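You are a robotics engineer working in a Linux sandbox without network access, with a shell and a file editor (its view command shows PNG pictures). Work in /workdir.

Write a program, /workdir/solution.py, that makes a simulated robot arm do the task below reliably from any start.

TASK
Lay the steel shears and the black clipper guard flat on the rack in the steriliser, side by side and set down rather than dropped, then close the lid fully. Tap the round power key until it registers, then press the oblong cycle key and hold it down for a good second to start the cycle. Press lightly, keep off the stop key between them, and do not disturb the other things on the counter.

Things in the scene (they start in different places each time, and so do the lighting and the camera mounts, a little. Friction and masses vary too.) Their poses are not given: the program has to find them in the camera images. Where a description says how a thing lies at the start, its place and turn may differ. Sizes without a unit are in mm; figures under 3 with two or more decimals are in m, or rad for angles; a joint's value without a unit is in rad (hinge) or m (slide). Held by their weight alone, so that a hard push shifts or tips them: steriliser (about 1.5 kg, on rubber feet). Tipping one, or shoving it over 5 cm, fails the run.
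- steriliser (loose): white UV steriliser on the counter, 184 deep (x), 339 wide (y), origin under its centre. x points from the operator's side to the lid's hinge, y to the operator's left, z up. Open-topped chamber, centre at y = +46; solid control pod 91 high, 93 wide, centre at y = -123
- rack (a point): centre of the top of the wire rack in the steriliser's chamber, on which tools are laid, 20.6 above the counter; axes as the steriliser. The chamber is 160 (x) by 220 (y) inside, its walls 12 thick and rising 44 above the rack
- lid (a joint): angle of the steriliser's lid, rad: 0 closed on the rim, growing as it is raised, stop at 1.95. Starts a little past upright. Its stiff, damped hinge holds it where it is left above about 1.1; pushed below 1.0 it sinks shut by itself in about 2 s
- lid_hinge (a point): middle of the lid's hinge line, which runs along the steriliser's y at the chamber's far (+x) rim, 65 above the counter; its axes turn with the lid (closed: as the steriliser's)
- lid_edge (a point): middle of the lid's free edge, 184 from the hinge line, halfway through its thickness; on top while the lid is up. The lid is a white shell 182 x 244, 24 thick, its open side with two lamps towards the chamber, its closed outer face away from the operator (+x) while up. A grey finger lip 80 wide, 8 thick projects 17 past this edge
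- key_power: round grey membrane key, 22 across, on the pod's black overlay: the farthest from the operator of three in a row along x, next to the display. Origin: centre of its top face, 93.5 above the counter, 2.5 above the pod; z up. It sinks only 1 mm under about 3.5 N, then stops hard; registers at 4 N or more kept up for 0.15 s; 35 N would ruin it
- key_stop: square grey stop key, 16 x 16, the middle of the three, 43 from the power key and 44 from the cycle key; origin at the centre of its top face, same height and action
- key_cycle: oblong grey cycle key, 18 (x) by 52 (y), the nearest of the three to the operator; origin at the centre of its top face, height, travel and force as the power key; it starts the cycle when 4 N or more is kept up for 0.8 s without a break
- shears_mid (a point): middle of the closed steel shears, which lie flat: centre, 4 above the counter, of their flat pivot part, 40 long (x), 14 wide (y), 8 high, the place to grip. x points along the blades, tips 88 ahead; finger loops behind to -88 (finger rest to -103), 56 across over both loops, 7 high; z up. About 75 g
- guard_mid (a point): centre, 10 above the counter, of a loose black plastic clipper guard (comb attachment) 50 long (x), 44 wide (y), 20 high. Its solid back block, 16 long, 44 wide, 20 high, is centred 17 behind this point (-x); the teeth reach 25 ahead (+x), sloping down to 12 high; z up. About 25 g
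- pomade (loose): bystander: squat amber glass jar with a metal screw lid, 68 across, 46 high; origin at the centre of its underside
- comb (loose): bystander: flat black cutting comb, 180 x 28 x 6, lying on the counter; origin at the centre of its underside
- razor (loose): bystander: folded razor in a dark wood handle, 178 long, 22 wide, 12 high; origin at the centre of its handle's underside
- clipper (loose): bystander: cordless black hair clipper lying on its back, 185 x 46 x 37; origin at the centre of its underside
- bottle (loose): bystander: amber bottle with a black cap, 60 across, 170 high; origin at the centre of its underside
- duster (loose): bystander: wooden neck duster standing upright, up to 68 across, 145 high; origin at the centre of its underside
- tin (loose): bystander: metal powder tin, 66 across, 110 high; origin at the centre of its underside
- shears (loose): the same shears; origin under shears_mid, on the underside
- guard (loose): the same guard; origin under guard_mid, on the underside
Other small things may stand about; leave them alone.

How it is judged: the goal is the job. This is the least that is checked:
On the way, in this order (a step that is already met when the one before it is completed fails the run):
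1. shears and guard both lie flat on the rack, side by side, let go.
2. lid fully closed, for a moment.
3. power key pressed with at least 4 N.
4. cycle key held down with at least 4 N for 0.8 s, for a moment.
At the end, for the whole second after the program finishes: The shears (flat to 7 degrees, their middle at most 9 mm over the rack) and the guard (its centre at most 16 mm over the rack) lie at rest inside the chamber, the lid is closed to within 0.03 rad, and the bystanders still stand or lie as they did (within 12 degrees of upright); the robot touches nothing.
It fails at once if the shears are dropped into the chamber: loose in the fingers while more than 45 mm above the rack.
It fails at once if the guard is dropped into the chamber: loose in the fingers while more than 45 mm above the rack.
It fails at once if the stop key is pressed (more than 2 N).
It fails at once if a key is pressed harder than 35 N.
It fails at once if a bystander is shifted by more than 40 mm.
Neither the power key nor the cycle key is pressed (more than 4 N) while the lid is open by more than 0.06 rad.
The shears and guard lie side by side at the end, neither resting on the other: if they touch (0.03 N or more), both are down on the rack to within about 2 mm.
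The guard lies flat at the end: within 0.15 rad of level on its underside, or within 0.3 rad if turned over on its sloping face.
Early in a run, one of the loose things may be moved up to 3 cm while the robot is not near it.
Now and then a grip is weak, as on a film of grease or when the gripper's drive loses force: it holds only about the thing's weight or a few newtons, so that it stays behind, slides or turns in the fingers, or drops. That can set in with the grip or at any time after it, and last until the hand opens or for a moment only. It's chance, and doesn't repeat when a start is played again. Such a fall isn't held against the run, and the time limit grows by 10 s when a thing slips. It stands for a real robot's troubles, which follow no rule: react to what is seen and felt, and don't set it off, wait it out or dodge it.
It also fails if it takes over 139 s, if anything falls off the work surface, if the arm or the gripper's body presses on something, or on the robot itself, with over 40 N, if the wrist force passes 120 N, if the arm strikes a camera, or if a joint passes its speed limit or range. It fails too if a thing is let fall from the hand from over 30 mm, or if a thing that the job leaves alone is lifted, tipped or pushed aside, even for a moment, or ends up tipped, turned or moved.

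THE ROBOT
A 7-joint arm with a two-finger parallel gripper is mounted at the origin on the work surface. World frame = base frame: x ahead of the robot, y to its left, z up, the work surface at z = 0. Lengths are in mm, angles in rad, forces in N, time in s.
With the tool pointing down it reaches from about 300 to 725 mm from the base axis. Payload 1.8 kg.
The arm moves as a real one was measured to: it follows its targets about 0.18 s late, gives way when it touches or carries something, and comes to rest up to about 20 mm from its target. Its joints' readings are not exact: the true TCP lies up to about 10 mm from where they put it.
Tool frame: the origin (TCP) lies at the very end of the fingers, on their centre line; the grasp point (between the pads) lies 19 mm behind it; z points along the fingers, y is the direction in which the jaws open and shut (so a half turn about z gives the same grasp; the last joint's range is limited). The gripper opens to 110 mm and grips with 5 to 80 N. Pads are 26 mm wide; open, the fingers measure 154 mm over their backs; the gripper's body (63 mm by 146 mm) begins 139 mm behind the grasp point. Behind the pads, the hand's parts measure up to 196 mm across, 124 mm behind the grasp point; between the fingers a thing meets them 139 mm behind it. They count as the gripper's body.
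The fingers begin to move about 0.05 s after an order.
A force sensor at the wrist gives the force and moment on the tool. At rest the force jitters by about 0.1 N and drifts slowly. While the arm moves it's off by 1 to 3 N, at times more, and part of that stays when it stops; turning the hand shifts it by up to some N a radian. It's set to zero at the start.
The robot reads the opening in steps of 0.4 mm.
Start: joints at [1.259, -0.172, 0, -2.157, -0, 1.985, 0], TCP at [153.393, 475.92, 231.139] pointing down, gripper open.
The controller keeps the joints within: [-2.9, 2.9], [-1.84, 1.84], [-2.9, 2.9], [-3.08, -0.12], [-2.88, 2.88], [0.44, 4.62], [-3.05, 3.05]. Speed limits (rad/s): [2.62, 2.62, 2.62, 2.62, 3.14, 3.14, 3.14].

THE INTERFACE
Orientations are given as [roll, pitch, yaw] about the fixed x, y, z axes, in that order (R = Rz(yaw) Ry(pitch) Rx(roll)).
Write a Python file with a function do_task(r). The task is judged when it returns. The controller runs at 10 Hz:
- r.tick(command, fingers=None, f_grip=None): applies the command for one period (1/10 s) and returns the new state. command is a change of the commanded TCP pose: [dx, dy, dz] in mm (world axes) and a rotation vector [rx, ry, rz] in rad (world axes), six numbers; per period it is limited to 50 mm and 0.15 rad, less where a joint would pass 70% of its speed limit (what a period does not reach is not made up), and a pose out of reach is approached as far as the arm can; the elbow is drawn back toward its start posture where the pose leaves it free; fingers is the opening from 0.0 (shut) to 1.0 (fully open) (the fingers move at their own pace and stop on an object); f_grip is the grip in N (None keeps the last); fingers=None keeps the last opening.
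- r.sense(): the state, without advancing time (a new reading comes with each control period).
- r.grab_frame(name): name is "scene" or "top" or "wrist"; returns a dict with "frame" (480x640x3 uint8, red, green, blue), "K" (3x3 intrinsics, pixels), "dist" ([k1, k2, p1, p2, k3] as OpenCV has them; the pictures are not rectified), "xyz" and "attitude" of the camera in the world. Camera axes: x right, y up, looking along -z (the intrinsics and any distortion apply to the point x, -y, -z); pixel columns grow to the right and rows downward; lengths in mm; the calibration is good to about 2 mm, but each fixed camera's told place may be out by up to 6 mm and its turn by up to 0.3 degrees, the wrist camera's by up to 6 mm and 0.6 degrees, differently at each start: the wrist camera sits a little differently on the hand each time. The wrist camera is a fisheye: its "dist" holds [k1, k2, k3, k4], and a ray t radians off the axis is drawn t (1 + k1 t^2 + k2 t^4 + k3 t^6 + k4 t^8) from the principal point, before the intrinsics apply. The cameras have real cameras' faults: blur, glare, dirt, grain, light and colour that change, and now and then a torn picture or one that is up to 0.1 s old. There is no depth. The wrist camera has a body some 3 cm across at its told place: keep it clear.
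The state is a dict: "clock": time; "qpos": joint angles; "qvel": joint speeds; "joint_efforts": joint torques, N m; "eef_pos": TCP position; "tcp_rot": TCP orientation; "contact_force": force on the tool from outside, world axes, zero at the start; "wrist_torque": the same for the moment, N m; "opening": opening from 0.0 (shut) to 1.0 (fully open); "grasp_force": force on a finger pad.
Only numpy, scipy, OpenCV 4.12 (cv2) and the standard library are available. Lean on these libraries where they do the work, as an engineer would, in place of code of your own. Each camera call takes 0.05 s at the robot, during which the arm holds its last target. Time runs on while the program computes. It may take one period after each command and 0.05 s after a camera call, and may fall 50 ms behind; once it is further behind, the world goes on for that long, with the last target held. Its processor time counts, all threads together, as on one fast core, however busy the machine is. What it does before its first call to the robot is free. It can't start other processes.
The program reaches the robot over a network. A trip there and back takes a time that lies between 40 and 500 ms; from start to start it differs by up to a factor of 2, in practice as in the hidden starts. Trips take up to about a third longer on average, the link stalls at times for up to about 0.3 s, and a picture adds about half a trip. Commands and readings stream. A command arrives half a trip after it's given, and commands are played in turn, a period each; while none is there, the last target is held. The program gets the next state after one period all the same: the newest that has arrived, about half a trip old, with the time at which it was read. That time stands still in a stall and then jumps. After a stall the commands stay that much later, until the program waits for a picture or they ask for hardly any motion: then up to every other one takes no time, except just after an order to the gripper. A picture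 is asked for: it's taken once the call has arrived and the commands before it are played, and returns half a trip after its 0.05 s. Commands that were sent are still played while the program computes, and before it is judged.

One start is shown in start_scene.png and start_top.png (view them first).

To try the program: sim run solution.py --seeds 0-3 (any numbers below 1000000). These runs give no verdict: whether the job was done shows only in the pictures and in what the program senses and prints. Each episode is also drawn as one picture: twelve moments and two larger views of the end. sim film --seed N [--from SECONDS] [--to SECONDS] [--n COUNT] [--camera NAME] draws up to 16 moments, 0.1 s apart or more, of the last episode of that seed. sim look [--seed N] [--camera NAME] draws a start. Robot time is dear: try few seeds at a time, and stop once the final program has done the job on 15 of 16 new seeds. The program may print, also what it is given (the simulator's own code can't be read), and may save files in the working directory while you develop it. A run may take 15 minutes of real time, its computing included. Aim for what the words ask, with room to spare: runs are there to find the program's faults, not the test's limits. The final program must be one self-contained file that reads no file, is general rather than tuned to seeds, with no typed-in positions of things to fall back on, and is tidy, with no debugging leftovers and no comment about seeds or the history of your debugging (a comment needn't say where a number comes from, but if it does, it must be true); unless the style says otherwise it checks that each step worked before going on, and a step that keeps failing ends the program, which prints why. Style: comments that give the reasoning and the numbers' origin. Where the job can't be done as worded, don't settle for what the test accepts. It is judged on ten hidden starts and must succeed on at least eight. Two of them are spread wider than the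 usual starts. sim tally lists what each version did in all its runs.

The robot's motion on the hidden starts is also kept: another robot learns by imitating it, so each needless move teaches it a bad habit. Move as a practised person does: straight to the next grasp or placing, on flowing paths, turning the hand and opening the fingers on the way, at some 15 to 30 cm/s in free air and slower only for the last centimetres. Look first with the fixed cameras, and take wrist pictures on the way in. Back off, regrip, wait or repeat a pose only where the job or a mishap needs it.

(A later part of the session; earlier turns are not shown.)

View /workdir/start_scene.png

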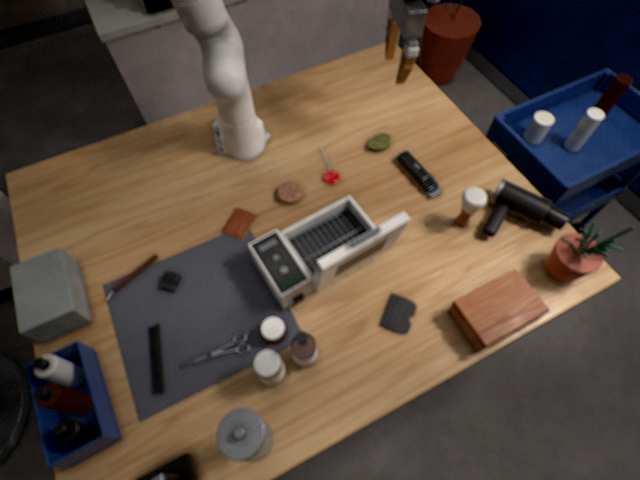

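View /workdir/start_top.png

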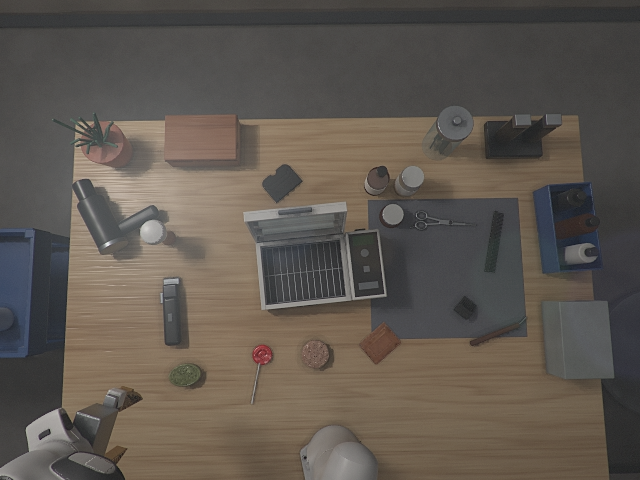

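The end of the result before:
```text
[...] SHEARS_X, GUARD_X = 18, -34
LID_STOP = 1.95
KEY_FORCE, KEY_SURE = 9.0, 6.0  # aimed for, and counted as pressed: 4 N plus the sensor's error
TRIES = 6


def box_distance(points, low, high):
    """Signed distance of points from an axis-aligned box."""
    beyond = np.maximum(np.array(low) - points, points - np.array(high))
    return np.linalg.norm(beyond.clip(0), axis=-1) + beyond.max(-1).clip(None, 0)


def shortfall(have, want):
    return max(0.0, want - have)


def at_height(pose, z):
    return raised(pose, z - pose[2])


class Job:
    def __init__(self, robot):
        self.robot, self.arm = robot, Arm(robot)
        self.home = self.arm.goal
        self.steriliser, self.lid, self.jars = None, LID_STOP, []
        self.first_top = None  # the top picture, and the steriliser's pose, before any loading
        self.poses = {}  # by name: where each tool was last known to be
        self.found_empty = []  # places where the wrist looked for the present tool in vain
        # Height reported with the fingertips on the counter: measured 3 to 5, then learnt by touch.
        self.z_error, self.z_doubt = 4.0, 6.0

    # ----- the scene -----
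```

View /workdir/m.jpg

```bash
cd /workdir && sed -n 305,410p solution.py; sed -n 700,960p solution.py
```

```bash
cd /workdir && sed -n 960,1231p solution.py; cat t10.py; python3 -c "
import pickle,cv2,numpy as np
T,P=pickle.load(open('d/r312.pkl','rb'))
print([ (p[0],round(p[2]['clock'],1)) for p in P])
a=[p[1]['frame'] for p in P if p[0]=='top'][0]; b=[p[1]['frame'] for p in P if p[0]=='scene'][0]
cv2.imwrite('m3.png',cv2.resize(np.hstack([a,b])[...,::-1],None,fx=1.5,fy=1.5,interpolation=cv2.INTER_CUBIC))"
```

View /workdir/m3.png

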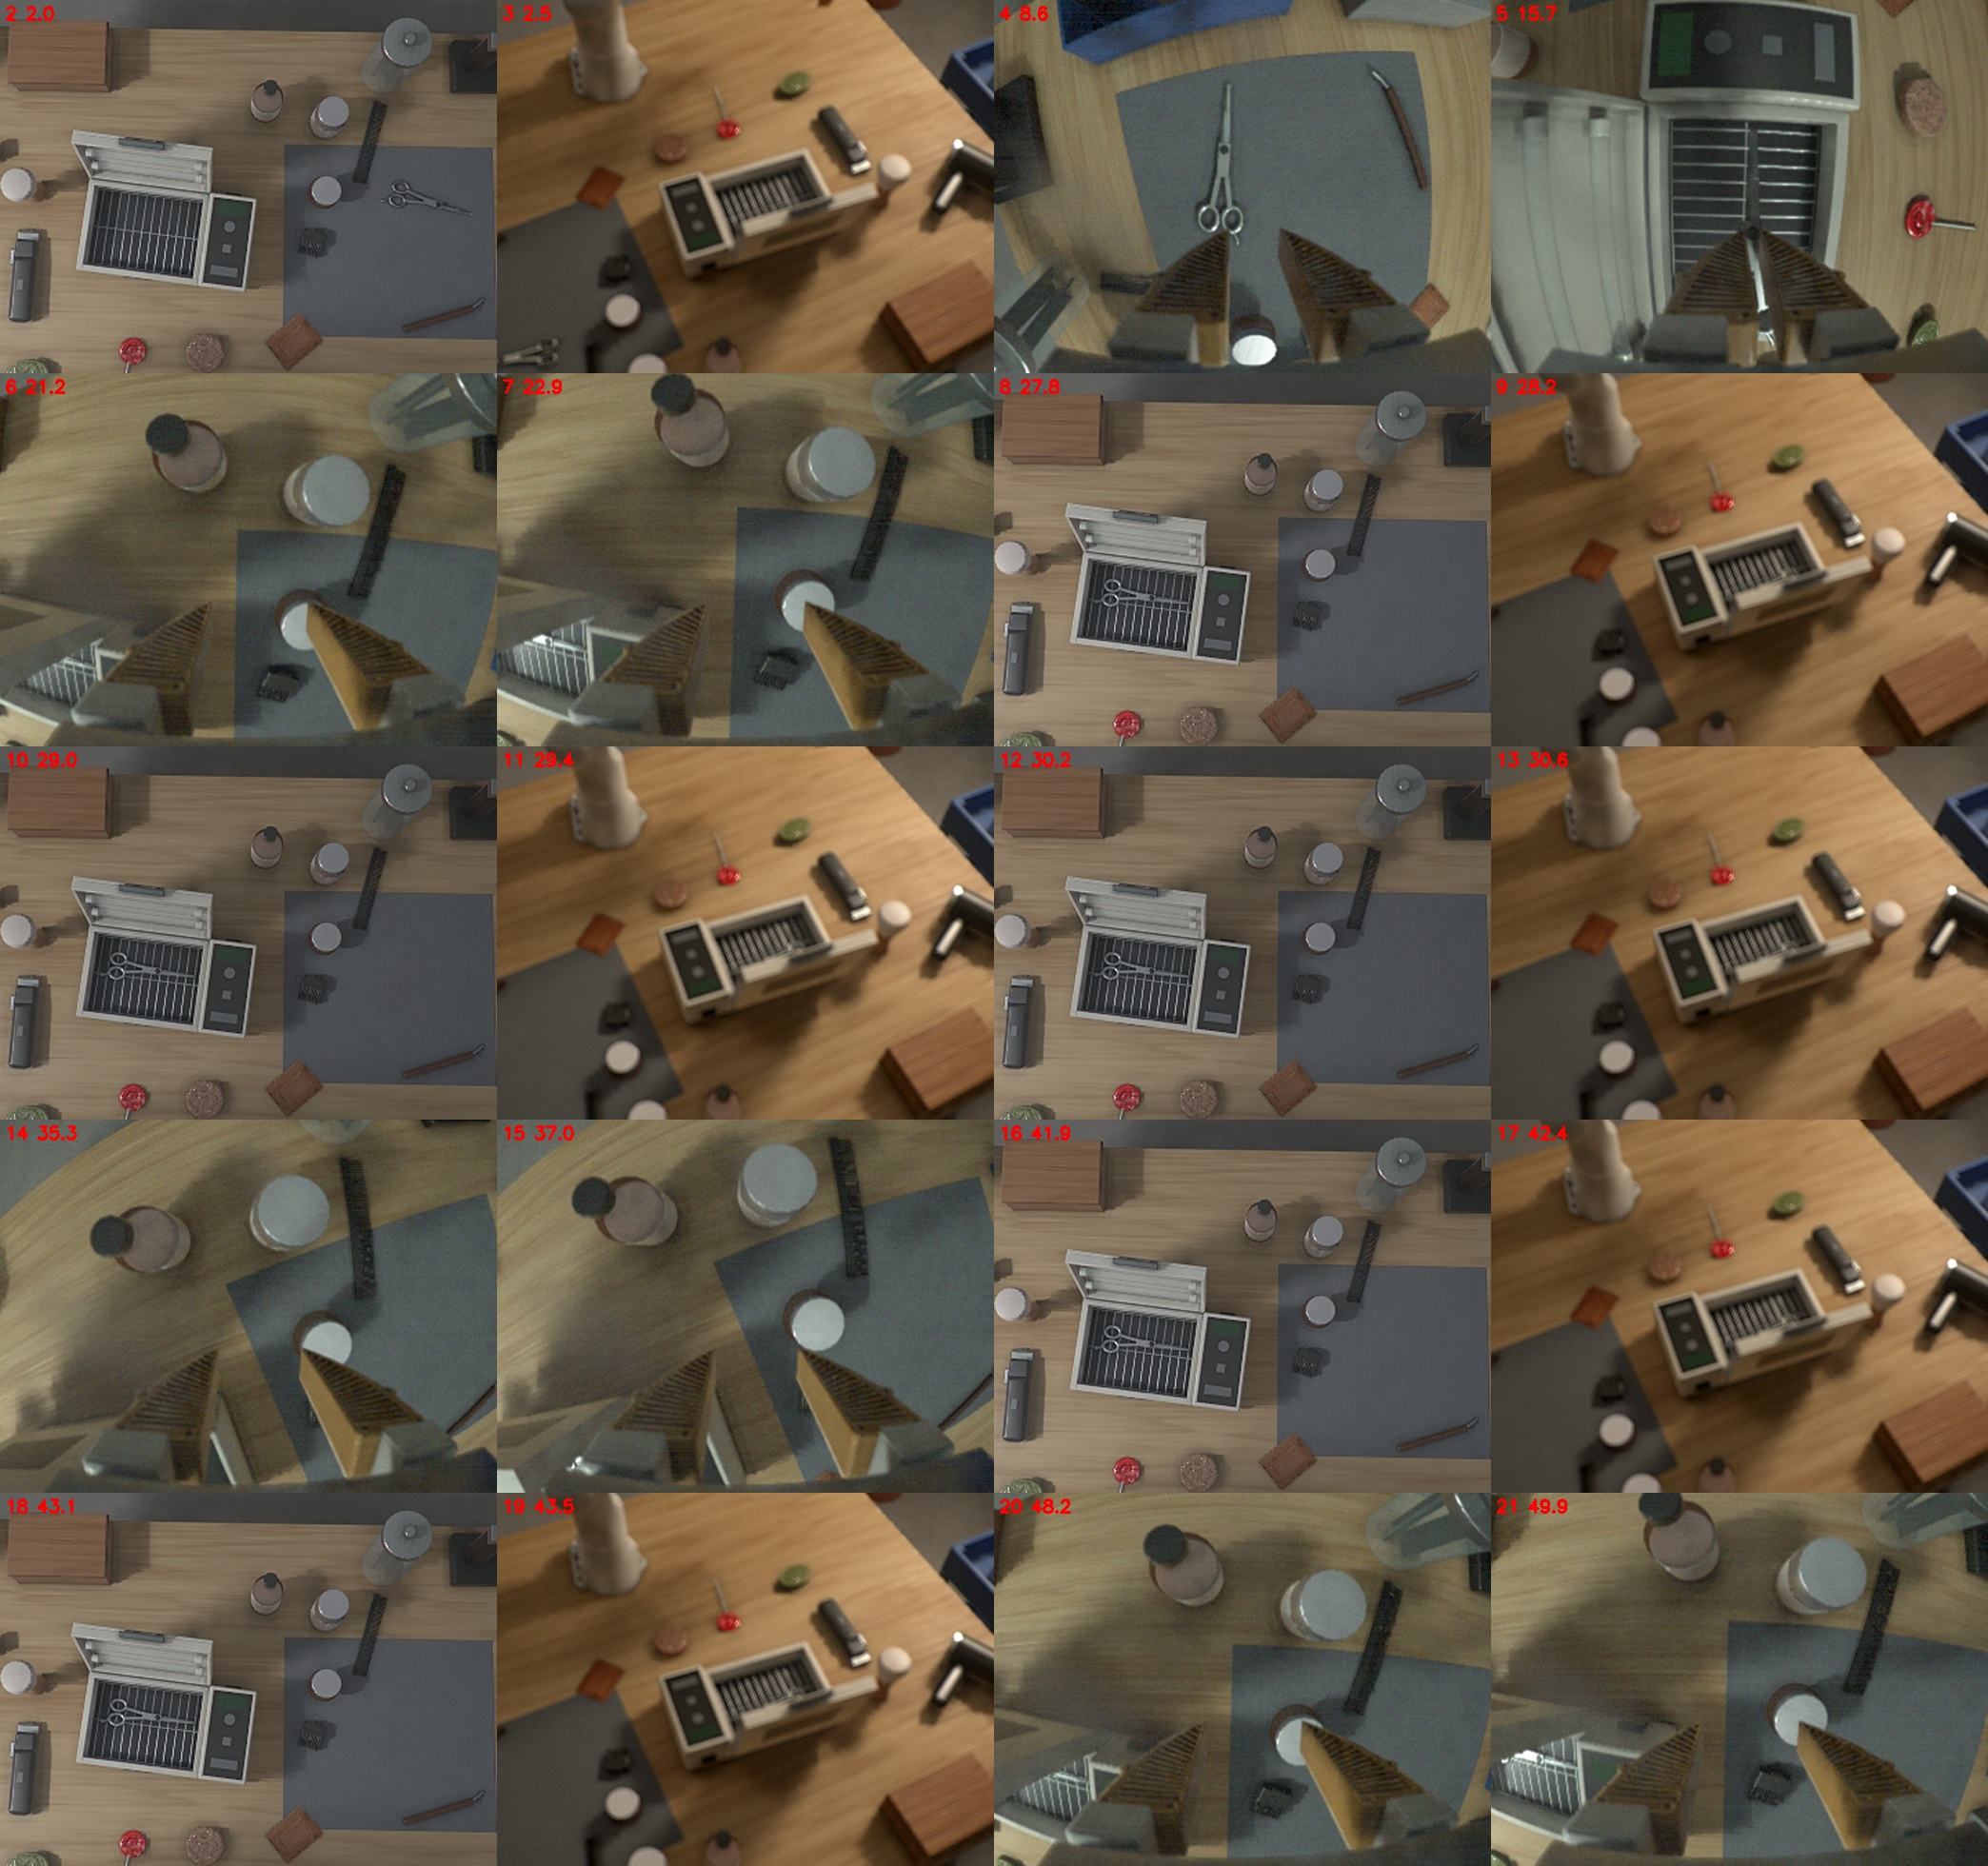

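```text
    pod, score = view.find(POD_EDGES, centre, half, 3.5, yaws)
    if free_height:  # close up, the pod's apparent size corrects the camera's told height
        pod, score = view.refine(POD_EDGES, pod, [1, 1, 4, 0.01, 0, 0])
    return level(to_world(pod, [0, -POD_Y, 0]), pod[3]), score


def lid_pose(steriliser, angle):
    """Frame at the hinge that turns with the lid; the lid spans x -184..0, z 0..24."""
    return np.r_[to_world(steriliser, HINGE), steriliser[3], angle, 0]


def lid_angle(view, steriliser, edges, angles):
    """The angle at which the lid's given edges match best, and that score."""
    scores = [view.score(edges, lid_pose(steriliser, a)) for a in angles]
    return angles[np.argmax(scores)], max(scores)


# The free edge's white face, seen while the lid is up, and the outer face, seen once it is down.
LID_END_EDGES = np.vstack([line((-184, y0, z), (-184, y1, z), 0, 4)
                           for z in (0, 24) for y0, y1 in ((-122, -45), (45, 122))]
                          + [line((-184, y, 0), (-184, y, 24)) for y in (-122, 122)])
LID_FACE_EDGES = np.vstack([rectangle(-184, -2, -122, 122, 26, 0, 8),
                            rectangle(-137, -47, -75, 75, 27, -1, 4)])  # dark window, measured

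# ---------------------------------------------------------------------------------------
# The hand. Its frame here is the tool's turned over: origin at the TCP, x towards the wrist
# camera, y along the jaws' travel, z up the fingers. Pitch = roll = 0 then points it down.
# ---------------------------------------------------------------------------------------

FLIP = np.diag([1.0, -1.0, -1.0])
STROKE = 110.0
PAD_HALF = 13.0
# The wedge-shaped fingers' thickness at heights above their tips (measured).
FINGER_HEIGHT, FINGER_THICKNESS = (0, 20, 40, 60, 100, 143), (1.2, 13.5, 23, 30, 38, 43)
# The wrist camera's nominal mount: its told pose relative to the TCP's, read at rest.
CAMERA_AT = np.array([82.18, 14.89, 221.30])
CAMERA_AXES = FLIP @ np.array([[-0.00144, -0.96978, -0.24399],
                               [1.0, -0.00143, -0.00021],
                               [-0.00014, -0.24399, 0.96978]])


def finger_back(gap, side, x, heights=FINGER_HEIGHT):
    y = side * (gap / 2 + np.interp(heights, FINGER_HEIGHT, FINGER_THICKNESS))
    return np.c_[x + 0 * y, y, heights]


def hand_points(gap):
    """Points on the outside of the fingers, the gripper's body and the camera."""
    fingers = [finger_back(gap, side, x, np.linspace(0, 143, 14))
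               for side in (1, -1) for x in (-PAD_HALF, PAD_HALF)]
    body = [(x, y, z) for x in (-32, 0, 32) for y in (-73, -36, 0, 36, 73) for z in (158, 215)]
    return np.vstack([*fingers, body, CAMERA_AT + 20 * np.eye(3), CAMERA_AT - 20 * np.eye(3)])


class WristView(View):
    """A wrist picture. It knows where the hand was, and ignores what the hand hides."""

    def __init__(self, shot, gap, mounts):
        super().__init__(shot)
        self.gap = gap
        self.hand_axes = self.axes @ CAMERA_AXES.T
        self.hand = np.r_[self.origin - self.hand_axes @ CAMERA_AT,
                          Rotation.from_matrix(self.hand_axes).as_euler("ZYX")]
        mounts.append(self.measure_mount())  # the mount stays put, so all pictures add to it
        errors, weights = zip(*mounts)
        self.origin += self.hand_axes @ np.average(errors, axis=0, weights=weights)
        parts = [np.vstack([finger_back(gap + 3, side, x) for x in (-15, 15)]
                           + [[(x, side * (gap / 2 - 1), z) for x in (-15, 15) for z in (0, 143)]])
                 for side in (1, -1)]
        parts.append([(32, y, z) for y in (-90, 90) for z in (160, 250)])
        for part in parts:
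            pixels = self.project(to_world(self.hand, part)).astype(np.int32)
            cv2.fillConvexPoly(self.clear, cv2.convexHull(pixels), 0)

    def measure_mount(self):
        """How far the camera sits from its told place, from where the fingertips appear, and
        the weight this deserves. They are yellower than grey ground; against wood only their
        brightness sets them off."""
        red, _, blue = cv2.split(self.rgb.astype(np.float32) + 12)
        yellow = copy(self)
        yellow.gradient = soft_gradient(100 * red / blue, 0.8, 0.08)
        edges = []
        for side in (1, -1):
            back, y = finger_back(self.gap, side, PAD_HALF), side * self.gap / 2
            edges += [line(back[i], back[i + 1], side, 2) for i in range(2)]
            edges += [line((-PAD_HALF, y, 0), (PAD_HALF, y, 0), side, 2)]
        edges = np.vstack(edges)

        def misfit(shift):
            pose = np.r_[to_world(self.hand, [*shift, 0]), self.hand[3:]]
            return -yellow.score(edges, pose) - 0.5 * self.score(unsigned(edges), pose)

        start = np.array(min(product(range(-8, 9, 2), repeat=2), key=misfit))
        simplex = start + [[0, 0], [1, 0], [0, 1]]
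        best = minimize(misfit, start, method="Nelder-Mead",
                        options=dict(initial_simplex=simplex, xatol=0.1, fatol=0.01))
        return -np.r_[best.x, 0], best.fun ** 4

    def find_guard(self, near, half):
        """(pose, score) of the guard within half of near. Shadow and sheen can shift its outline
        by 20 mm, so it is fixed mainly by the grating of its teeth (pitch 5.1, x 0..25) beside
        the plain block with its groove at x = -9 (all measured)."""
        size = half + 32
        x, y = np.meshgrid(*[np.arange(-size, size + 1, dtype=np.float32)] * 2)
        grid = near[:3] + np.dstack([x, y, 0 * x + 17])
        flat = np.log(12 + self.sample(self.grey, grid, cv2.INTER_CUBIC).clip(0))

    def survey(self, tools):
        """Find the steriliser, the jars and the given tools with the fixed cameras."""
        for slack in (0, 0.08, 0.16):  # a poor match will do in the end: the wrist checks it
            top, scene = (View(self.robot.grab_frame(name)) for name in ("top", "scene"))
            pose, score = find_steriliser(top, WORKSPACE, WORKSPACE_HALF, fan(0, 0.9, 0.06))
            missing = "steriliser"
            if score < 0.6:
                continue
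            self.set_steriliser(pose)
            # The two cameras disagree by up to some 15 mm; the pod lines them up.
            other, score = find_steriliser(scene, self.pod, 40, [self.steriliser[3]])
            if score > 0.5:
                scene.origin += self.pod - to_world(other, [0, POD_Y, 0])
            angle, score = lid_angle(top, self.steriliser, LID_END_EDGES, fan(1.7, 0.25, 0.01))
            self.lid = angle if score > 0.4 else LID_STOP
            beside = self.pod + [100, -300, 0]  # the pod's side of the counter, where the hand works
            self.jars = [spot_jar(top, scene, jar, beside, (380, 440)) for jar in JARS]
            self.first_top = self.first_top or (top, self.steriliser)
            for tool in tools:
                found = self.spot(tool, [scene, top], WORKSPACE, WORKSPACE_HALF, slack)
                if found is None and tool is GUARD and GUARD.name in self.poses:
                    found = self.guard_on_steriliser(top)
                if found is None:
                    missing = tool.name
                    break
                self.poses[tool.name] = found
            else:
                return
        raise Failure(f"cannot find the {missing}")

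    def spot(self, tool, views, centre, half, slack=0.0):
        """A tool's rough pose on the open counter, or None. The limits lie between the measured
        scores of the tools and of clutter; slack lowers them. The tools are laid out beyond the
        pod and carried no farther than the chamber, so only with slack is the other side tried."""
        def allowed(grid):
            radius = np.hypot(grid[..., 0], grid[..., 1])
            taken = self.jars + ([] if slack else self.found_empty)
            away = np.min([np.linalg.norm(grid - place, axis=-1) for place in taken], axis=0)
            return ((self.ground(grid) == 0) & (radius > REACH[0]) & (radius < REACH[1])
                    & (away > 35) & ((to_local(self.steriliser, grid)[..., 1] < 170) | (slack > 0)))

        if tool is SHEARS:
            score, pose = spot_shears(views[-1], centre, half, allowed)
            return pose if score > 0.66 - slack else None
        score, pose = spot_guard(views, centre, half, allowed)
        return pose if score > (0.8 if len(views) > 1 else 0.9) - slack else None

    def guard_on_steriliser(self, top):
        """Where the steriliser has gained a dark patch of the guard's size, or None."""
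        x, y = np.meshgrid(np.arange(-90.0, 91, 2), np.arange(-168.0, 169, 2))
        points = np.dstack([x, y, 0 * x])
        points[..., 2] = self.ground(to_world(self.steriliser, points))
        darker = spot_change(self.first_top, (top, self.steriliser), points + 10 * UP)
        patch = cv2.GaussianBlur(darker.clip(0, 0.6), (0, 0), 8, borderType=cv2.BORDER_CONSTANT)
        place = level(to_world(self.steriliser, points[peak(patch)]), self.steriliser[3])
        return place if patch.max() > 0.08 else None

    @property
    def pod(self):
        return to_world(self.steriliser, [0, POD_Y, 0])

    def over(self, x, y, z, yaw=0.0, pitch=0.0):
        """The hand's pose for a place and heading in the steriliser's frame."""
        place = to_world(self.steriliser, [x, y, 0])[:2]
        return np.r_[place, z + self.z_error, self.steriliser[3] + yaw, pitch, 0]

    def ground(self, points):
        """Height of what lies under the points: counter, rack, rim or pod."""
        p = to_local(self.steriliser, points)
        x, y = np.abs(p[..., 0]), p[..., 1]
        return np.select([(x > 92) | (np.abs(y) > 169), y < POD_Y + 47,
                          (x < CHAMBER_HALF[0]) & (np.abs(y - CHAMBER_Y) < CHAMBER_HALF[1])],
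                         [0, POD_Z, RACK_Z], RIM_Z)

    def clearance(self, points):
        """Least distance of world points from the steriliser and the jars."""
        p = to_local(self.steriliser, points)
        (x, y), on_lid = CHAMBER_HALF, to_local(lid_pose(self.steriliser, self.lid), points)
        distances = [np.maximum(box_distance(p, (-92, -169, -50), (92, 169, RIM_Z)),
                                -box_distance(p, (-x, CHAMBER_Y - y, -99), (x, CHAMBER_Y + y, 999))),
                     box_distance(p, (-92, -170, -50), (92, POD_Y + 47, POD_Z)),
                     box_distance(on_lid, (-201, -122, 0), (0, 122, 24))]
        for jar, place in zip(JARS, self.jars):
            distances.append(np.maximum(np.linalg.norm((points - place)[:, :2], axis=1) - jar.radius,
                                        points[:, 2] - jar.height))
        return min(d.min() for d in distances)

    def set_steriliser(self, new):
        """Take a new estimate of its pose; the tools that lie on it keep their places on it."""
        for name, pose in self.poses.items():
            if pose[2] > 0:
                place = to_world(new, to_local(self.steriliser, pose[:3]))
                yaw = pose[3] + new[3] - self.steriliser[3]
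                self.poses[name] = np.r_[place[:2], pose[2], yaw, pose[4:]]
        self.steriliser = new

    def update_steriliser(self, view, free_height):
        yaws = fan(self.steriliser[3], 0.24, 0.06)
        pose, score = find_steriliser(view, self.pod, 60, yaws, free_height)
        if score > 0.6:
            self.set_steriliser(pose)
        return score > 0.6

    def look_at_steriliser(self, free_height=True):
        for _ in range(3):
            view = self.arm.look()
            if self.update_steriliser(view, free_height):
                return view
        raise Failure("the wrist camera cannot find the steriliser")

    def resting(self, tool, pose):
        """The pose with the height and slope at which the tool comes to rest there: the lowest
        line under its middle that stays above the ground along its length."""
        pose = level(pose[:3], pose[3])
        slopes, grip_x = fan(0, 0.8, 0.02), tool.grips[0][2]
        along = np.linspace(tool.ends[0] + 5, tool.ends[1] - 5, 40)  # 5: the fit's error
        for _ in range(2):  # a sloping tool covers less ground
            run = along * np.cos(pose[4])
            under = self.ground(pose[:3] + np.outer(run, turn(pose[3])[:, 0]))
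            heights = (under + np.outer(np.tan(slopes), run - grip_x)).max(1)
            pose[4] = slopes[heights.argmin()]
            pose[2] = heights.min() + grip_x * np.tan(pose[4])
        return pose

    # ----- getting about -----

    def travel(self, end, speed=FREE_SPEED, load=(), stop=None):
        """One arc up, across and down to end: the lowest and straightest that keeps the hand,
        and the load's points (in the hand's frame), 25 mm from everything."""
        start = self.arm.goal
        body = np.vstack([hand_points(max(self.arm.gap_order, 50)), *load])
        low = max(end[2] + 30, start[2])
        options = []
        detours = product((0, 20, 45, 80, 130), (0, 50, 120))  # higher, and away from the lid
        for lift, swerve in sorted(detours, key=lambda detour: 2 * detour[0] + detour[1]):
            up = level(np.r_[start[:2], low + lift], start[3])
            down = at_height(end, end[2] + 35 + lift / 2)
            middle = (up + down) / 2 - np.r_[swerve * turn(self.steriliser[3])[:, 0], 0, 0, 0]
            poses = [up] * int(up[2] > start[2] + 5) + [middle] * (swerve > 0) + [down, end]
            if np.linalg.norm((end - start)[:2]) < 60:
                poses = [at_height(up, end[2])] * int(start[2] < end[2] - 5) + [end]
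            path = curve([start, *poses], 30)
            # Close to the start there is no more room than the grasp had.
            wanted = np.minimum(25, np.linalg.norm((path - start)[:, :2], axis=1) / 2)
            lack = max(shortfall(self.clearance(to_world(pose, body)), want) * (want > 3)
                       for pose, want in zip(path, wanted))
            options.append((lack + 0.5 * len(options), poses))
            if lack == 0:
                break
        # A picture follows, and it may be 0.1 s old, so arrive slowly.
        return self.arm.move(min(options, key=lambda option: option[0])[1], easing(speed, 45, 8), stop)

    def hover(self, pose, gap):
        """Go to where the camera sees pose past the fingertips, setting the jaws on the way."""
        def set_jaws():
            if self.arm.goal[2] > RIM_Z + 20:
                self.arm.gap_order = gap

        z = max(HOVER_Z, pose[2] + 70)
        end = level(np.r_[pose[:2], z] - 25 * turn(pose[3])[:, 0], pose[3])
        while self.clearance(to_world(end, hand_points(gap))) < 18:
            end = raised(end, 15)
        self.travel(end, stop=set_jaws)

    # ----- picking up -----

    def choose_grasp(self, tool, blocked):
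        """The grasp with the least turning from here to the placing, unless a neighbour calls
        for the other pair of sides, narrower jaws or leaning away from it. Leaning lifts one
        fingertip; at 0.24 rad that one passes over the shears (measured), so 0.16 is the most."""
        pose, now = self.poses[tool.name], self.arm.goal[3]
        final = self.steriliser[3] - np.pi / 2 * (tool is SHEARS)
        bearing, options = np.arctan2(pose[1], pose[0]), []
        styles = [(JAW_MARGIN, 0)] + [(TIGHT_MARGIN, lean) for lean in fan(0, 0.16, 0.08)]
        for (quarter, width, x), half_turn, (margin, lean) in product(tool.grips, (0, np.pi), styles):
            yaw = bearing + wrap(pose[3] + quarter + half_turn - bearing)
            hand = np.r_[to_world(pose, [x, 0, 0]), yaw, pose[4] * np.cos(yaw - pose[3]), lean]
            gap = width + 2 * margin + 12 * (tool is GUARD and pose[2] > 0)  # dark on dark: vaguer
            # Nothing else may stand between the jaws either: they would grip the chamber's wall.
            between = line((0, -gap / 2, 15), (0, gap / 2, 15), step=4)[:, :3]
            if pose[2] > 0 and self.clearance(to_world(hand, between)) < 0:
                continue
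            cost = (abs(yaw - now) + 1.3 * abs(yaw - final) + 0.3 * quarter
                    + 0.2 * (JAW_MARGIN - margin) + 20 * abs(lean)
                    + 0.7 * shortfall(self.clearance(to_world(hand, hand_points(gap))), 7)
                    + 100 * (abs(yaw - bearing) > 2.6)  # the last joint's range
                    + 10 * sum(abs(wrap(yaw - other, np.pi)) < 0.4 for other in blocked))
            options.append((cost, Grasp(raised(hand, self.z_error), width, gap)))
        if not options:
            raise Failure(f"no room for the fingers around the {tool.name}")
        return min(options, key=lambda option: option[0])[1]

    def fit(self, tool, view, near, half):
        """The tool's pose near a guess and at its height, as the wrist sees it, and the score."""
        if tool is GUARD:
            return view.find_guard(near, half)
        return view.find(SHEARS_EDGES, near[:3], half, 2, fan(near[3], 0.6, 0.05))

    def search_guard(self, view, centre, fell):
        """The pose of a guard that fell near centre, or None. Rack wires can score 0.94 as
        teeth and the real ones 1.28 or more (measured). Seeing them shows that it lies flat."""
        areas = [(centre, 130)]
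        if np.linalg.norm(centre - self.steriliser[:3]) < 330:
            self.update_shears(view)
            areas += [(to_world(self.steriliser, [0, CHAMBER_Y, 0]) * [1, 1, 0] + RACK_Z * UP, 105),
                      (self.pod * [1, 1, 0] + POD_Z * UP, 85)]
        fits = [view.find_guard(*area) for area in areas]
        pose, score = max(fits, key=lambda fit: fit[1] * (self.ground(fit[0][:3]) == fit[0][2]))
        if score > 1.08 and self.ground(pose[:3]) == pose[2]:
            return pose
        # Only close by: seen aslant, much else is a dark lump too.
        rough = self.spot(GUARD, [view], centre, 100)
        if rough is None:
            return None
        pose, score = view.find_guard(rough, 18)
        if score > GUARD.match:
            return pose
        return rough if fell else None  # only a fall can have stood it on edge, teeth hidden

    def search_shears(self, view, centre):
        """The pose of shears that fell near centre, or None. They can bounce 250 mm (measured)."""
        rough = self.spot(SHEARS, [view], centre, 330)
        if rough is not None:
            pose, score = self.fit(SHEARS, view, rough, 15)
            if score > SHEARS.match:
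                return pose
        # On the steriliser they may lie at any height, and aslant across its rim.
        fits = []
        for z in (RACK_Z, 45, 70, POD_Z):
            grid, scores, yaw = view.sweep(SHEARS_EDGES, np.r_[self.steriliser[:2], z], (130, 260),
                                           2.5, fan(0, np.pi, 0.07))
            for i in peaks(scores, 4):
                pose = level(grid[i], yaw[i])
                for _ in range(2):
                    pose, score = view.refine(SHEARS_EDGES, self.resting(SHEARS, pose),
                                              [3, 3, 0, 0.03, 0, 0])
                fits.append((score, pose))
        score, pose = max(fits, key=lambda fit: fit[0])
        return pose if score > SHEARS.match else None

    def aim(self, tool, fell):
        """Fix the tool's pose, and its neighbours', from the hover. False if it is not in sight."""
        for again in (False, True):
            if again:  # dirt or glare on the lens may hide it, so look from a little aside
                self.travel(self.arm.goal - np.r_[45 * turn(self.steriliser[3])[:, 0], 0, 0, 0])
            view = self.arm.look()
            if np.linalg.norm((self.pod - view.hand[:3])[:2]) < 300:
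                self.update_steriliser(view, free_height=False)
            near = self.poses[tool.name]
            for i, (jar, place) in enumerate(zip(JARS, self.jars)):
                if np.linalg.norm(place - near[:3]) < 170:
                    pose, score = view.in_colour(jar.channel).find(jar.edges, place, 45, 2, [0])
                    self.jars[i] = pose[:3] if score > 0.55 else place
            # 70: the cameras' and the arm's errors, and the 30 by which it may have been moved
            pose, score = (None, 0) if fell else self.fit(tool, view, near, 12 if near[2] else 70)
            if score < tool.match:
                below = near[:3] * [1, 1, 0]
                pose = (self.search_shears(view, below) if tool is SHEARS
                        else self.search_guard(view, below, fell))
            if pose is not None:
```

```text
            if pose is not None:
                self.poses[tool.name] = pose
                return True
        # A guard on edge shows no teeth; on the steriliser the top camera's fix has to do.
        return tool is GUARD and near[2] > 0 and not fell

    def pick(self, tool, grasp):
        """Straddle the tool, rest the fingertips on the ground and grip. The shears are only
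        8 high, less than the arm's error, hence the touch. False if something was in the way."""
        arm, hand = self.arm, grasp.hand
        arm.gap_order, arm.grip = grasp.gap, tool.force
        drop = arm.goal[2] - hand[2]
        above = [np.r_[to_world(hand, share * drop * UP), hand[3:]] for share in (0.75, 0.4, 0.05)]
        on_pod = self.ground(hand[:3]) == POD_Z
        if on_pod or abs(hand[4]) > 0.05:
            # No touching after a fall among the keys, or when propped up with nothing below.
            end = at_height(hand, KEY_Z + 2.5 + self.z_error) if on_pod else raised(hand, -5)
            arm.move([*above[:2], end], easing(NEAR_SPEED, TOUCH_SPEED, 15), free_above=end[2] + 3)
            arm.hold(2)
        else:
            arm.touch_down([*above, hand], self.z_doubt)
            if arm.position[2] - hand[2] > self.z_doubt + 9:
                return False
        if hand[5]:  # leaning: close in gradually, so that the hand sinks as the tips come level
            for gap in np.linspace(grasp.gap, grasp.width + 2, 5)[1:]:
                arm.gap_order = gap
                arm.step(raised(arm.goal, -1.5))
        arm.gap_order = 0.0
        arm.hold(4)  # the jaws shut in 0.2 s (measured); the grip is checked all along the carry
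        return True

    # ----- laying down -----

    def update_shears(self, view):
        """Check where on the rack the shears lie by now."""
        pose, score = self.fit(SHEARS, view, self.poses[SHEARS.name], 30)
        if score > SHEARS.match:
            self.poses[SHEARS.name] = pose

    def apart(self, guard_place):
        """Room between the shears and a guard at that place, whichever way it is turned."""
        steel = to_world(self.poses[SHEARS.name], SHEARS_EDGES[:, :3])
        return np.linalg.norm((steel - guard_place[:3])[:, :2], axis=1).min() - np.hypot(25, 22)

    def guard_place(self):
        """(cost, hand pose) over the best free part of the rack; beside the blades as a rule."""
        blade_side = np.sign(np.sin(self.poses[SHEARS.name][3] - self.steriliser[3])) or 1
        body, options = hand_points(66), []
        for x in (GUARD_X, -44, -15, 5, 25, 40):
            for y in (35, 0, -35):
                for yaw in (0, -np.pi / 4):
                    pose = self.over(x, CHAMBER_Y + blade_side * y, RACK_Z, yaw)
                    options.append((shortfall(self.apart(pose), 8) - yaw
                                    + shortfall(self.clearance(to_world(pose, body)), 8), pose))
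                    if options[-1][0] == 0:
                        return options[-1]
        return min(options, key=lambda option: option[0])

    def placing(self, tool, held):
        """The hand's pose that puts the tool, held as given, level on its part of the rack."""
        if tool is SHEARS:  # with the camera towards the pod, which it aims by
            pose = self.over(SHEARS_X, CHAMBER_Y, RACK_Z, -np.pi / 2)
        else:
            pose = self.guard_place()[1]
        middle = (np.mean(tool.ends) - to_local(held, 4 * UP)[0]) * np.cos(held[3])
        return level(to_world(pose, [-middle, 0, 0]), pose[3])

    def lies_well(self, tool):
        """Whether a tool that got away lies flat on the rack with room for the other."""
        pose = self.poses[tool.name]
        if abs(pose[2] - RACK_Z) > 1:
            return False
        if tool is SHEARS:
            return self.guard_place()[0] < 8
        steel = to_local(pose, to_world(self.poses[SHEARS.name], SHEARS_EDGES[:, :3]))
        return box_distance(steel[:, :2], (-25, -22), (25, 22)).min() > 2

    def lay(self, tool, width):
        """Carry the gripped tool to the rack, set it down and let go. True if the touch shows
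        that it lies flat there; if not, its noted pose is only where to start looking."""
        arm, pose = self.arm, self.poses[tool.name]
        hand = np.r_[arm.position, arm.goal[3:]]
        quarters = np.rint((pose[3] - hand[3]) / (np.pi / 2))
        # The jaws centre and square it; only its place along the pads is left as it was.
        held = level([to_local(hand, pose[:3])[0], 0, 0], quarters * np.pi / 2)
        touch_error = None if pose[2] or hand[5] else hand[2]

        def lost():
            """Whether the jaws have shut on nothing; until then, notes where the tool would fall."""
            if arm.gap > width / 4:
                yaw = arm.state["tcp_rot"][2] + held[3]
                self.poses[tool.name] = level(arm.position * [1, 1, 0], yaw)
            return arm.gap <= width / 4

        load = [to_world(held, tool.edges[::6, :3])]
        if self.travel(at_height(self.placing(tool, held), CARRY_Z), CARRY_SPEED, load, lost):
            return False
        view = self.look_at_steriliser()
        if lost():
            return False
        if touch_error is not None:
            self.z_error, self.z_doubt = touch_error, 2.5
        if tool is SHEARS:
            held = view.shears_in_hand(held)
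        else:
            self.update_shears(view)
        place = self.placing(tool, held)

        if tool is GUARD and arm.gap < 28:
            # It had fallen on edge. Let go tilted well past its tipping angle, atan(20 / 44).
            place[5] = 0.65 * np.sign(to_local(self.steriliser, place[:3])[1] - CHAMBER_Y)
            arm.touch_down([raised(place, 60), raised(place, 8)], 8, lost)
            arm.gap_order = 50
            arm.hold(3)
            return False

        # A tool that has swung is landed on its low end, near where that end belongs.
        low_end = tool.ends[int(held[4] > 0)]

        def landing(swing):
            shift = 0.8 * low_end * np.cos(held[3]) * (1 - np.cos(swing))
            return level(to_world(place, [shift, 0, abs(low_end * np.sin(swing))]), place[3])

        first = landing(held[4])
        drop = max(arm.goal[2] - first[2], 10)
        if not arm.touch_down([raised(first, 0.7 * drop), raised(first, 0.35 * drop), first],
                              self.z_doubt, lost) and not held[4]:
            raise Failure("felt no rack under the " + tool.name)
        sure = not lost() and abs(arm.position[2] - place[2]) < self.z_doubt + 2
        if not sure and not lost():
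            # It touched early, so it has turned or slid: lay it over in a lighter grip.
            arm.grip = 15
            arc = [landing(swing) for swing in np.linspace(held[4], 0, 6)[1:-1] if swing]
            arm.move([*arc, raised(place, -10)], 60, lambda: arm.push > 14, np.inf)
            arm.hold(LAG_TICKS)
            arm.relax()
            # The guard is too short to be caught on the rim; the shears want a look.
            sure = tool is GUARD and arm.position[2] - place[2] < 8
        elif sure:
            self.z_error = (self.z_error + arm.position[2] - RACK_Z) / 2
        arm.gap_order = width + 18
        arm.hold(3)
        if sure:
            self.poses[tool.name] = at_height(self.poses[tool.name], RACK_Z)
        return sure

    def load(self, tool):
        """Get one tool onto the rack, going after it again whenever it gets away."""
        fell, blocked, self.found_empty = False, [], []
        for _ in range(TRIES):
            if fell:  # its heading is unknown, so no turning yet; wide jaws hide the least
                self.hover(level(self.poses[tool.name][:3], self.arm.goal[3]), STROKE)
            else:
                grasp = self.choose_grasp(tool, blocked)
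                self.hover(grasp.hand, grasp.gap)
            if not self.aim(tool, fell):
                print(f"The {tool.name}: not under the hand, searching the whole counter.")
                self.found_empty.append(self.poses[tool.name][:3])
                self.travel(self.home)
                self.survey([tool])
                fell = False
            elif fell and self.lies_well(tool):
                return
            elif fell and np.linalg.norm((self.poses[tool.name] - self.arm.goal)[:2]) > 160:
                fell = False  # found, but seen too aslant to aim by
            else:
                grasp = self.choose_grasp(tool, blocked)
                if not self.pick(tool, grasp):
                    print(f"The {tool.name}: the fingers met something on the way down.")
                    blocked.append(grasp.hand[3])
                elif self.lay(tool, grasp.width):
                    return
                else:
                    print(f"The {tool.name} slipped; looking where to.")
                    fell = True
        raise Failure(f"could not lay the {tool.name} on the rack in {TRIES} tries")

    # ----- lid and keys -----

    def push_lid(self, start, end):
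        """Reach over the lid and draw it down from behind with the shut fingers, 30 mm below
        its edge and beside the lip, then carry on to above the power key."""
        origin, y = np.zeros(6), -38

        def contact(angle, pitch=0.0, standoff=0.0):
            tip, corner = to_world(lid_pose(origin, angle), [(-154, 0, 24), (-184, 0, 24)])
            # While the lid leans back, its corner meets the fingers' side before the tips arrive.
            x = max(tip[0], corner[0] - (corner[2] - tip[2]) * np.tan(pitch))
            return self.over(x + PAD_HALF + standoff, y, tip[2], pitch=pitch)

        # Far out, the hand points outwards so that the elbow stays bent.
        beyond = np.linalg.norm(contact(start, standoff=28)[:2]) - 700
        pitch = -np.arcsin(max(beyond, 0) / TOOL_LENGTH)
        behind = contact(start, pitch, 28)
        arc = [contact(angle, pitch * (angle - end) / (start - end))
               for angle in np.linspace(start, end, 8)]
        arc += [self.over(POWER_X - 55, -80, 140), self.over(POWER_X - 40, POD_Y, 135)]
        pushing = np.linalg.norm(np.diff([behind, *arc], axis=0) * WEIGHT, axis=1).sum()

        def shut_jaws():
            if self.arm.goal[2] > RIM_Z + 50:
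                self.arm.gap_order = 0.0

        def speed(to_go):
            # At 90 mm/s the damped hinge takes 2.5 N (measured), under half of what would tip
            # the steriliser; lower down the lid's own weight helps.
            return np.interp(pushing - to_go, [-30, 20, 130, 190], [FREE_SPEED, 90, 90, 130])

        top = 285  # the lid's lip stands 266 high at most
        self.arm.move([at_height(self.arm.goal, 200), self.over(55, y, top, pitch=pitch),
                       at_height(behind, top + self.z_error), behind, *arc], speed, shut_jaws, np.inf)

    def close_lid(self):
        """Let go of the lid at 0.35 rad, so that it has sunk shut when the hand is over the keys.
        If it has not, sweep it from its stop all the way down."""
        for start, end in ((self.lid, 0.35), (LID_STOP, 0.0), (LID_STOP, 0.0)):
            self.push_lid(start, end)
            for _ in range(5):
                view = self.look_at_steriliser(free_height=False)  # half the pod is hidden
                angle, score = lid_angle(view, self.steriliser, LID_FACE_EDGES, fan(0.5, 0.6, 0.01))
                if score > 0.4 and angle < 0.055:
                    self.lid = 0.0
                    return
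        raise Failure("the lid does not close")

    def press(self, name, x, seconds):
        """Press a key until the wrist has felt it held for that long without a break. The shut
        fingertips form a 26 mm edge along the row of keys, 22 mm short of the stop key."""
        arm = self.arm
        for _ in range(3):
            key = self.over(x, POD_Y, KEY_Z - 1)
            depth = KEY_FORCE / STIFFNESS
            lift = [at_height(arm.goal, key[2] + 35)] if arm.goal[2] < key[2] + 20 else []
            arm.move([*lift, raised(key, 30), raised(key, 12), raised(key, -depth)],
                     easing(NEAR_SPEED, 40, depth + 8), free_above=key[2] + 8)
            since = None
            for tick in range(50):
                now, force = arm.state["clock"], arm.push
                off = to_local(key, arm.position)
                on_key = abs(off[0]) < 12 and abs(off[1]) < 7
                since = (since or now) if force > KEY_SURE and on_key else None
                if since and now - since >= seconds:
                    self.z_error += off[2]
                    return
                if tick > 2 * LAG_TICKS and not on_key:
                    break
                # Once the readings have caught up, trim the force slowly enough for their delay.
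                error = KEY_FORCE - force if tick >= LAG_TICKS else 0
                arm.step(raised(arm.goal, -0.08 * error / STIFFNESS * (abs(error) > 2)))
        raise Failure(f"could not hold the {name} key down")

    def run(self):
        self.survey([SHEARS, GUARD])
        self.load(SHEARS)  # first, while they have the whole rack to themselves
        self.load(GUARD)
        self.close_lid()
        self.press("power", POWER_X, 0.2)
        self.press("cycle", CYCLE_X, 1.0)

    def withdraw(self):
        self.arm.move([at_height(self.arm.goal, max(self.arm.goal[2], KEY_Z + 60))])
        self.arm.hold(2)


def do_task(r):
    job = Job(r)
    try:
        job.run()
        print("Tools laid on the rack, lid shut, power and cycle keys pressed.")
    except Failure as reason:
        print(f"Stopped: {reason}.")
    job.withdraw()
from solution import *
import pickle
for n in [0,1,2,4,6,9,10,12,13,16,17,21,22,28,30,35,36,39,100,101,102,103,104,105,202]:
    if n<100:s,F=pickle.load(open(f"d/s{n}.pkl","rb"))
    else:F={p[0]:p[1] for p in pickle.load(open(f"d/r{n}.pkl","rb"))[1][:2]}
    class R:
        def sense(r):return s
        def grab_frame(r,k):return F[k]
    import solution
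    def spy(f):
        def g(v,c,h,al):
            a,p=f(v,c,h,al);b,q=f(v,c,h,lambda G:al(G)&(np.linalg.norm(G-p[:3],axis=-1)>(60 if f is spot_guard else 160)));print("%.2f %s / %.2f %s"%(a,p[:2].round(),b,q[:2].round()),end="  |  ");return a,p
        return g
    solution.spot_guard=spy(spot_guard);solution.spot_shears=spy(spot_shears)
    Job(R()).survey([SHEARS,GUARD]);print(n)
[('top', 0.4), ('scene', 0.8), ('top', 2.0), ('scene', 2.5), ('wrist', 8.6), ('wrist', 15.7), ('wrist', 21.2), ('wrist', 22.9), ('top', 27.8), ('scene', 28.2), ('top', 29.0), ('scene', 29.4), ('top', 30.2), ('scene', 30.6), ('wrist', 35.3), ('wrist', 37.0), ('top', 41.9), ('scene', 42.4), ('top', 43.1), ('scene', 43.5), ('wrist', 48.2), ('wrist', 49.9), ('top', 54.6), ('scene', 55.1), ('top', 56.1), ('scene', 56.5), ('wrist', 61.0), ('wrist', 62.8), ('top', 67.7), ('scene', 68.3), ('top', 69.2), ('scene', 69.6), ('top', 70.6), ('scene', 71.0), ('wrist', 75.5), ('wrist', 77.2), ('top', 82.0), ('scene', 82.5), ('top', 83.2), ('scene', 83.7), ('top', 84.5), ('scene', 85.0), ('wrist', 89.5), ('wrist', 91.2), ('top', 96.0), ('scene', 96.5), ('top', 97.2), ('scene', 97.7)]
```

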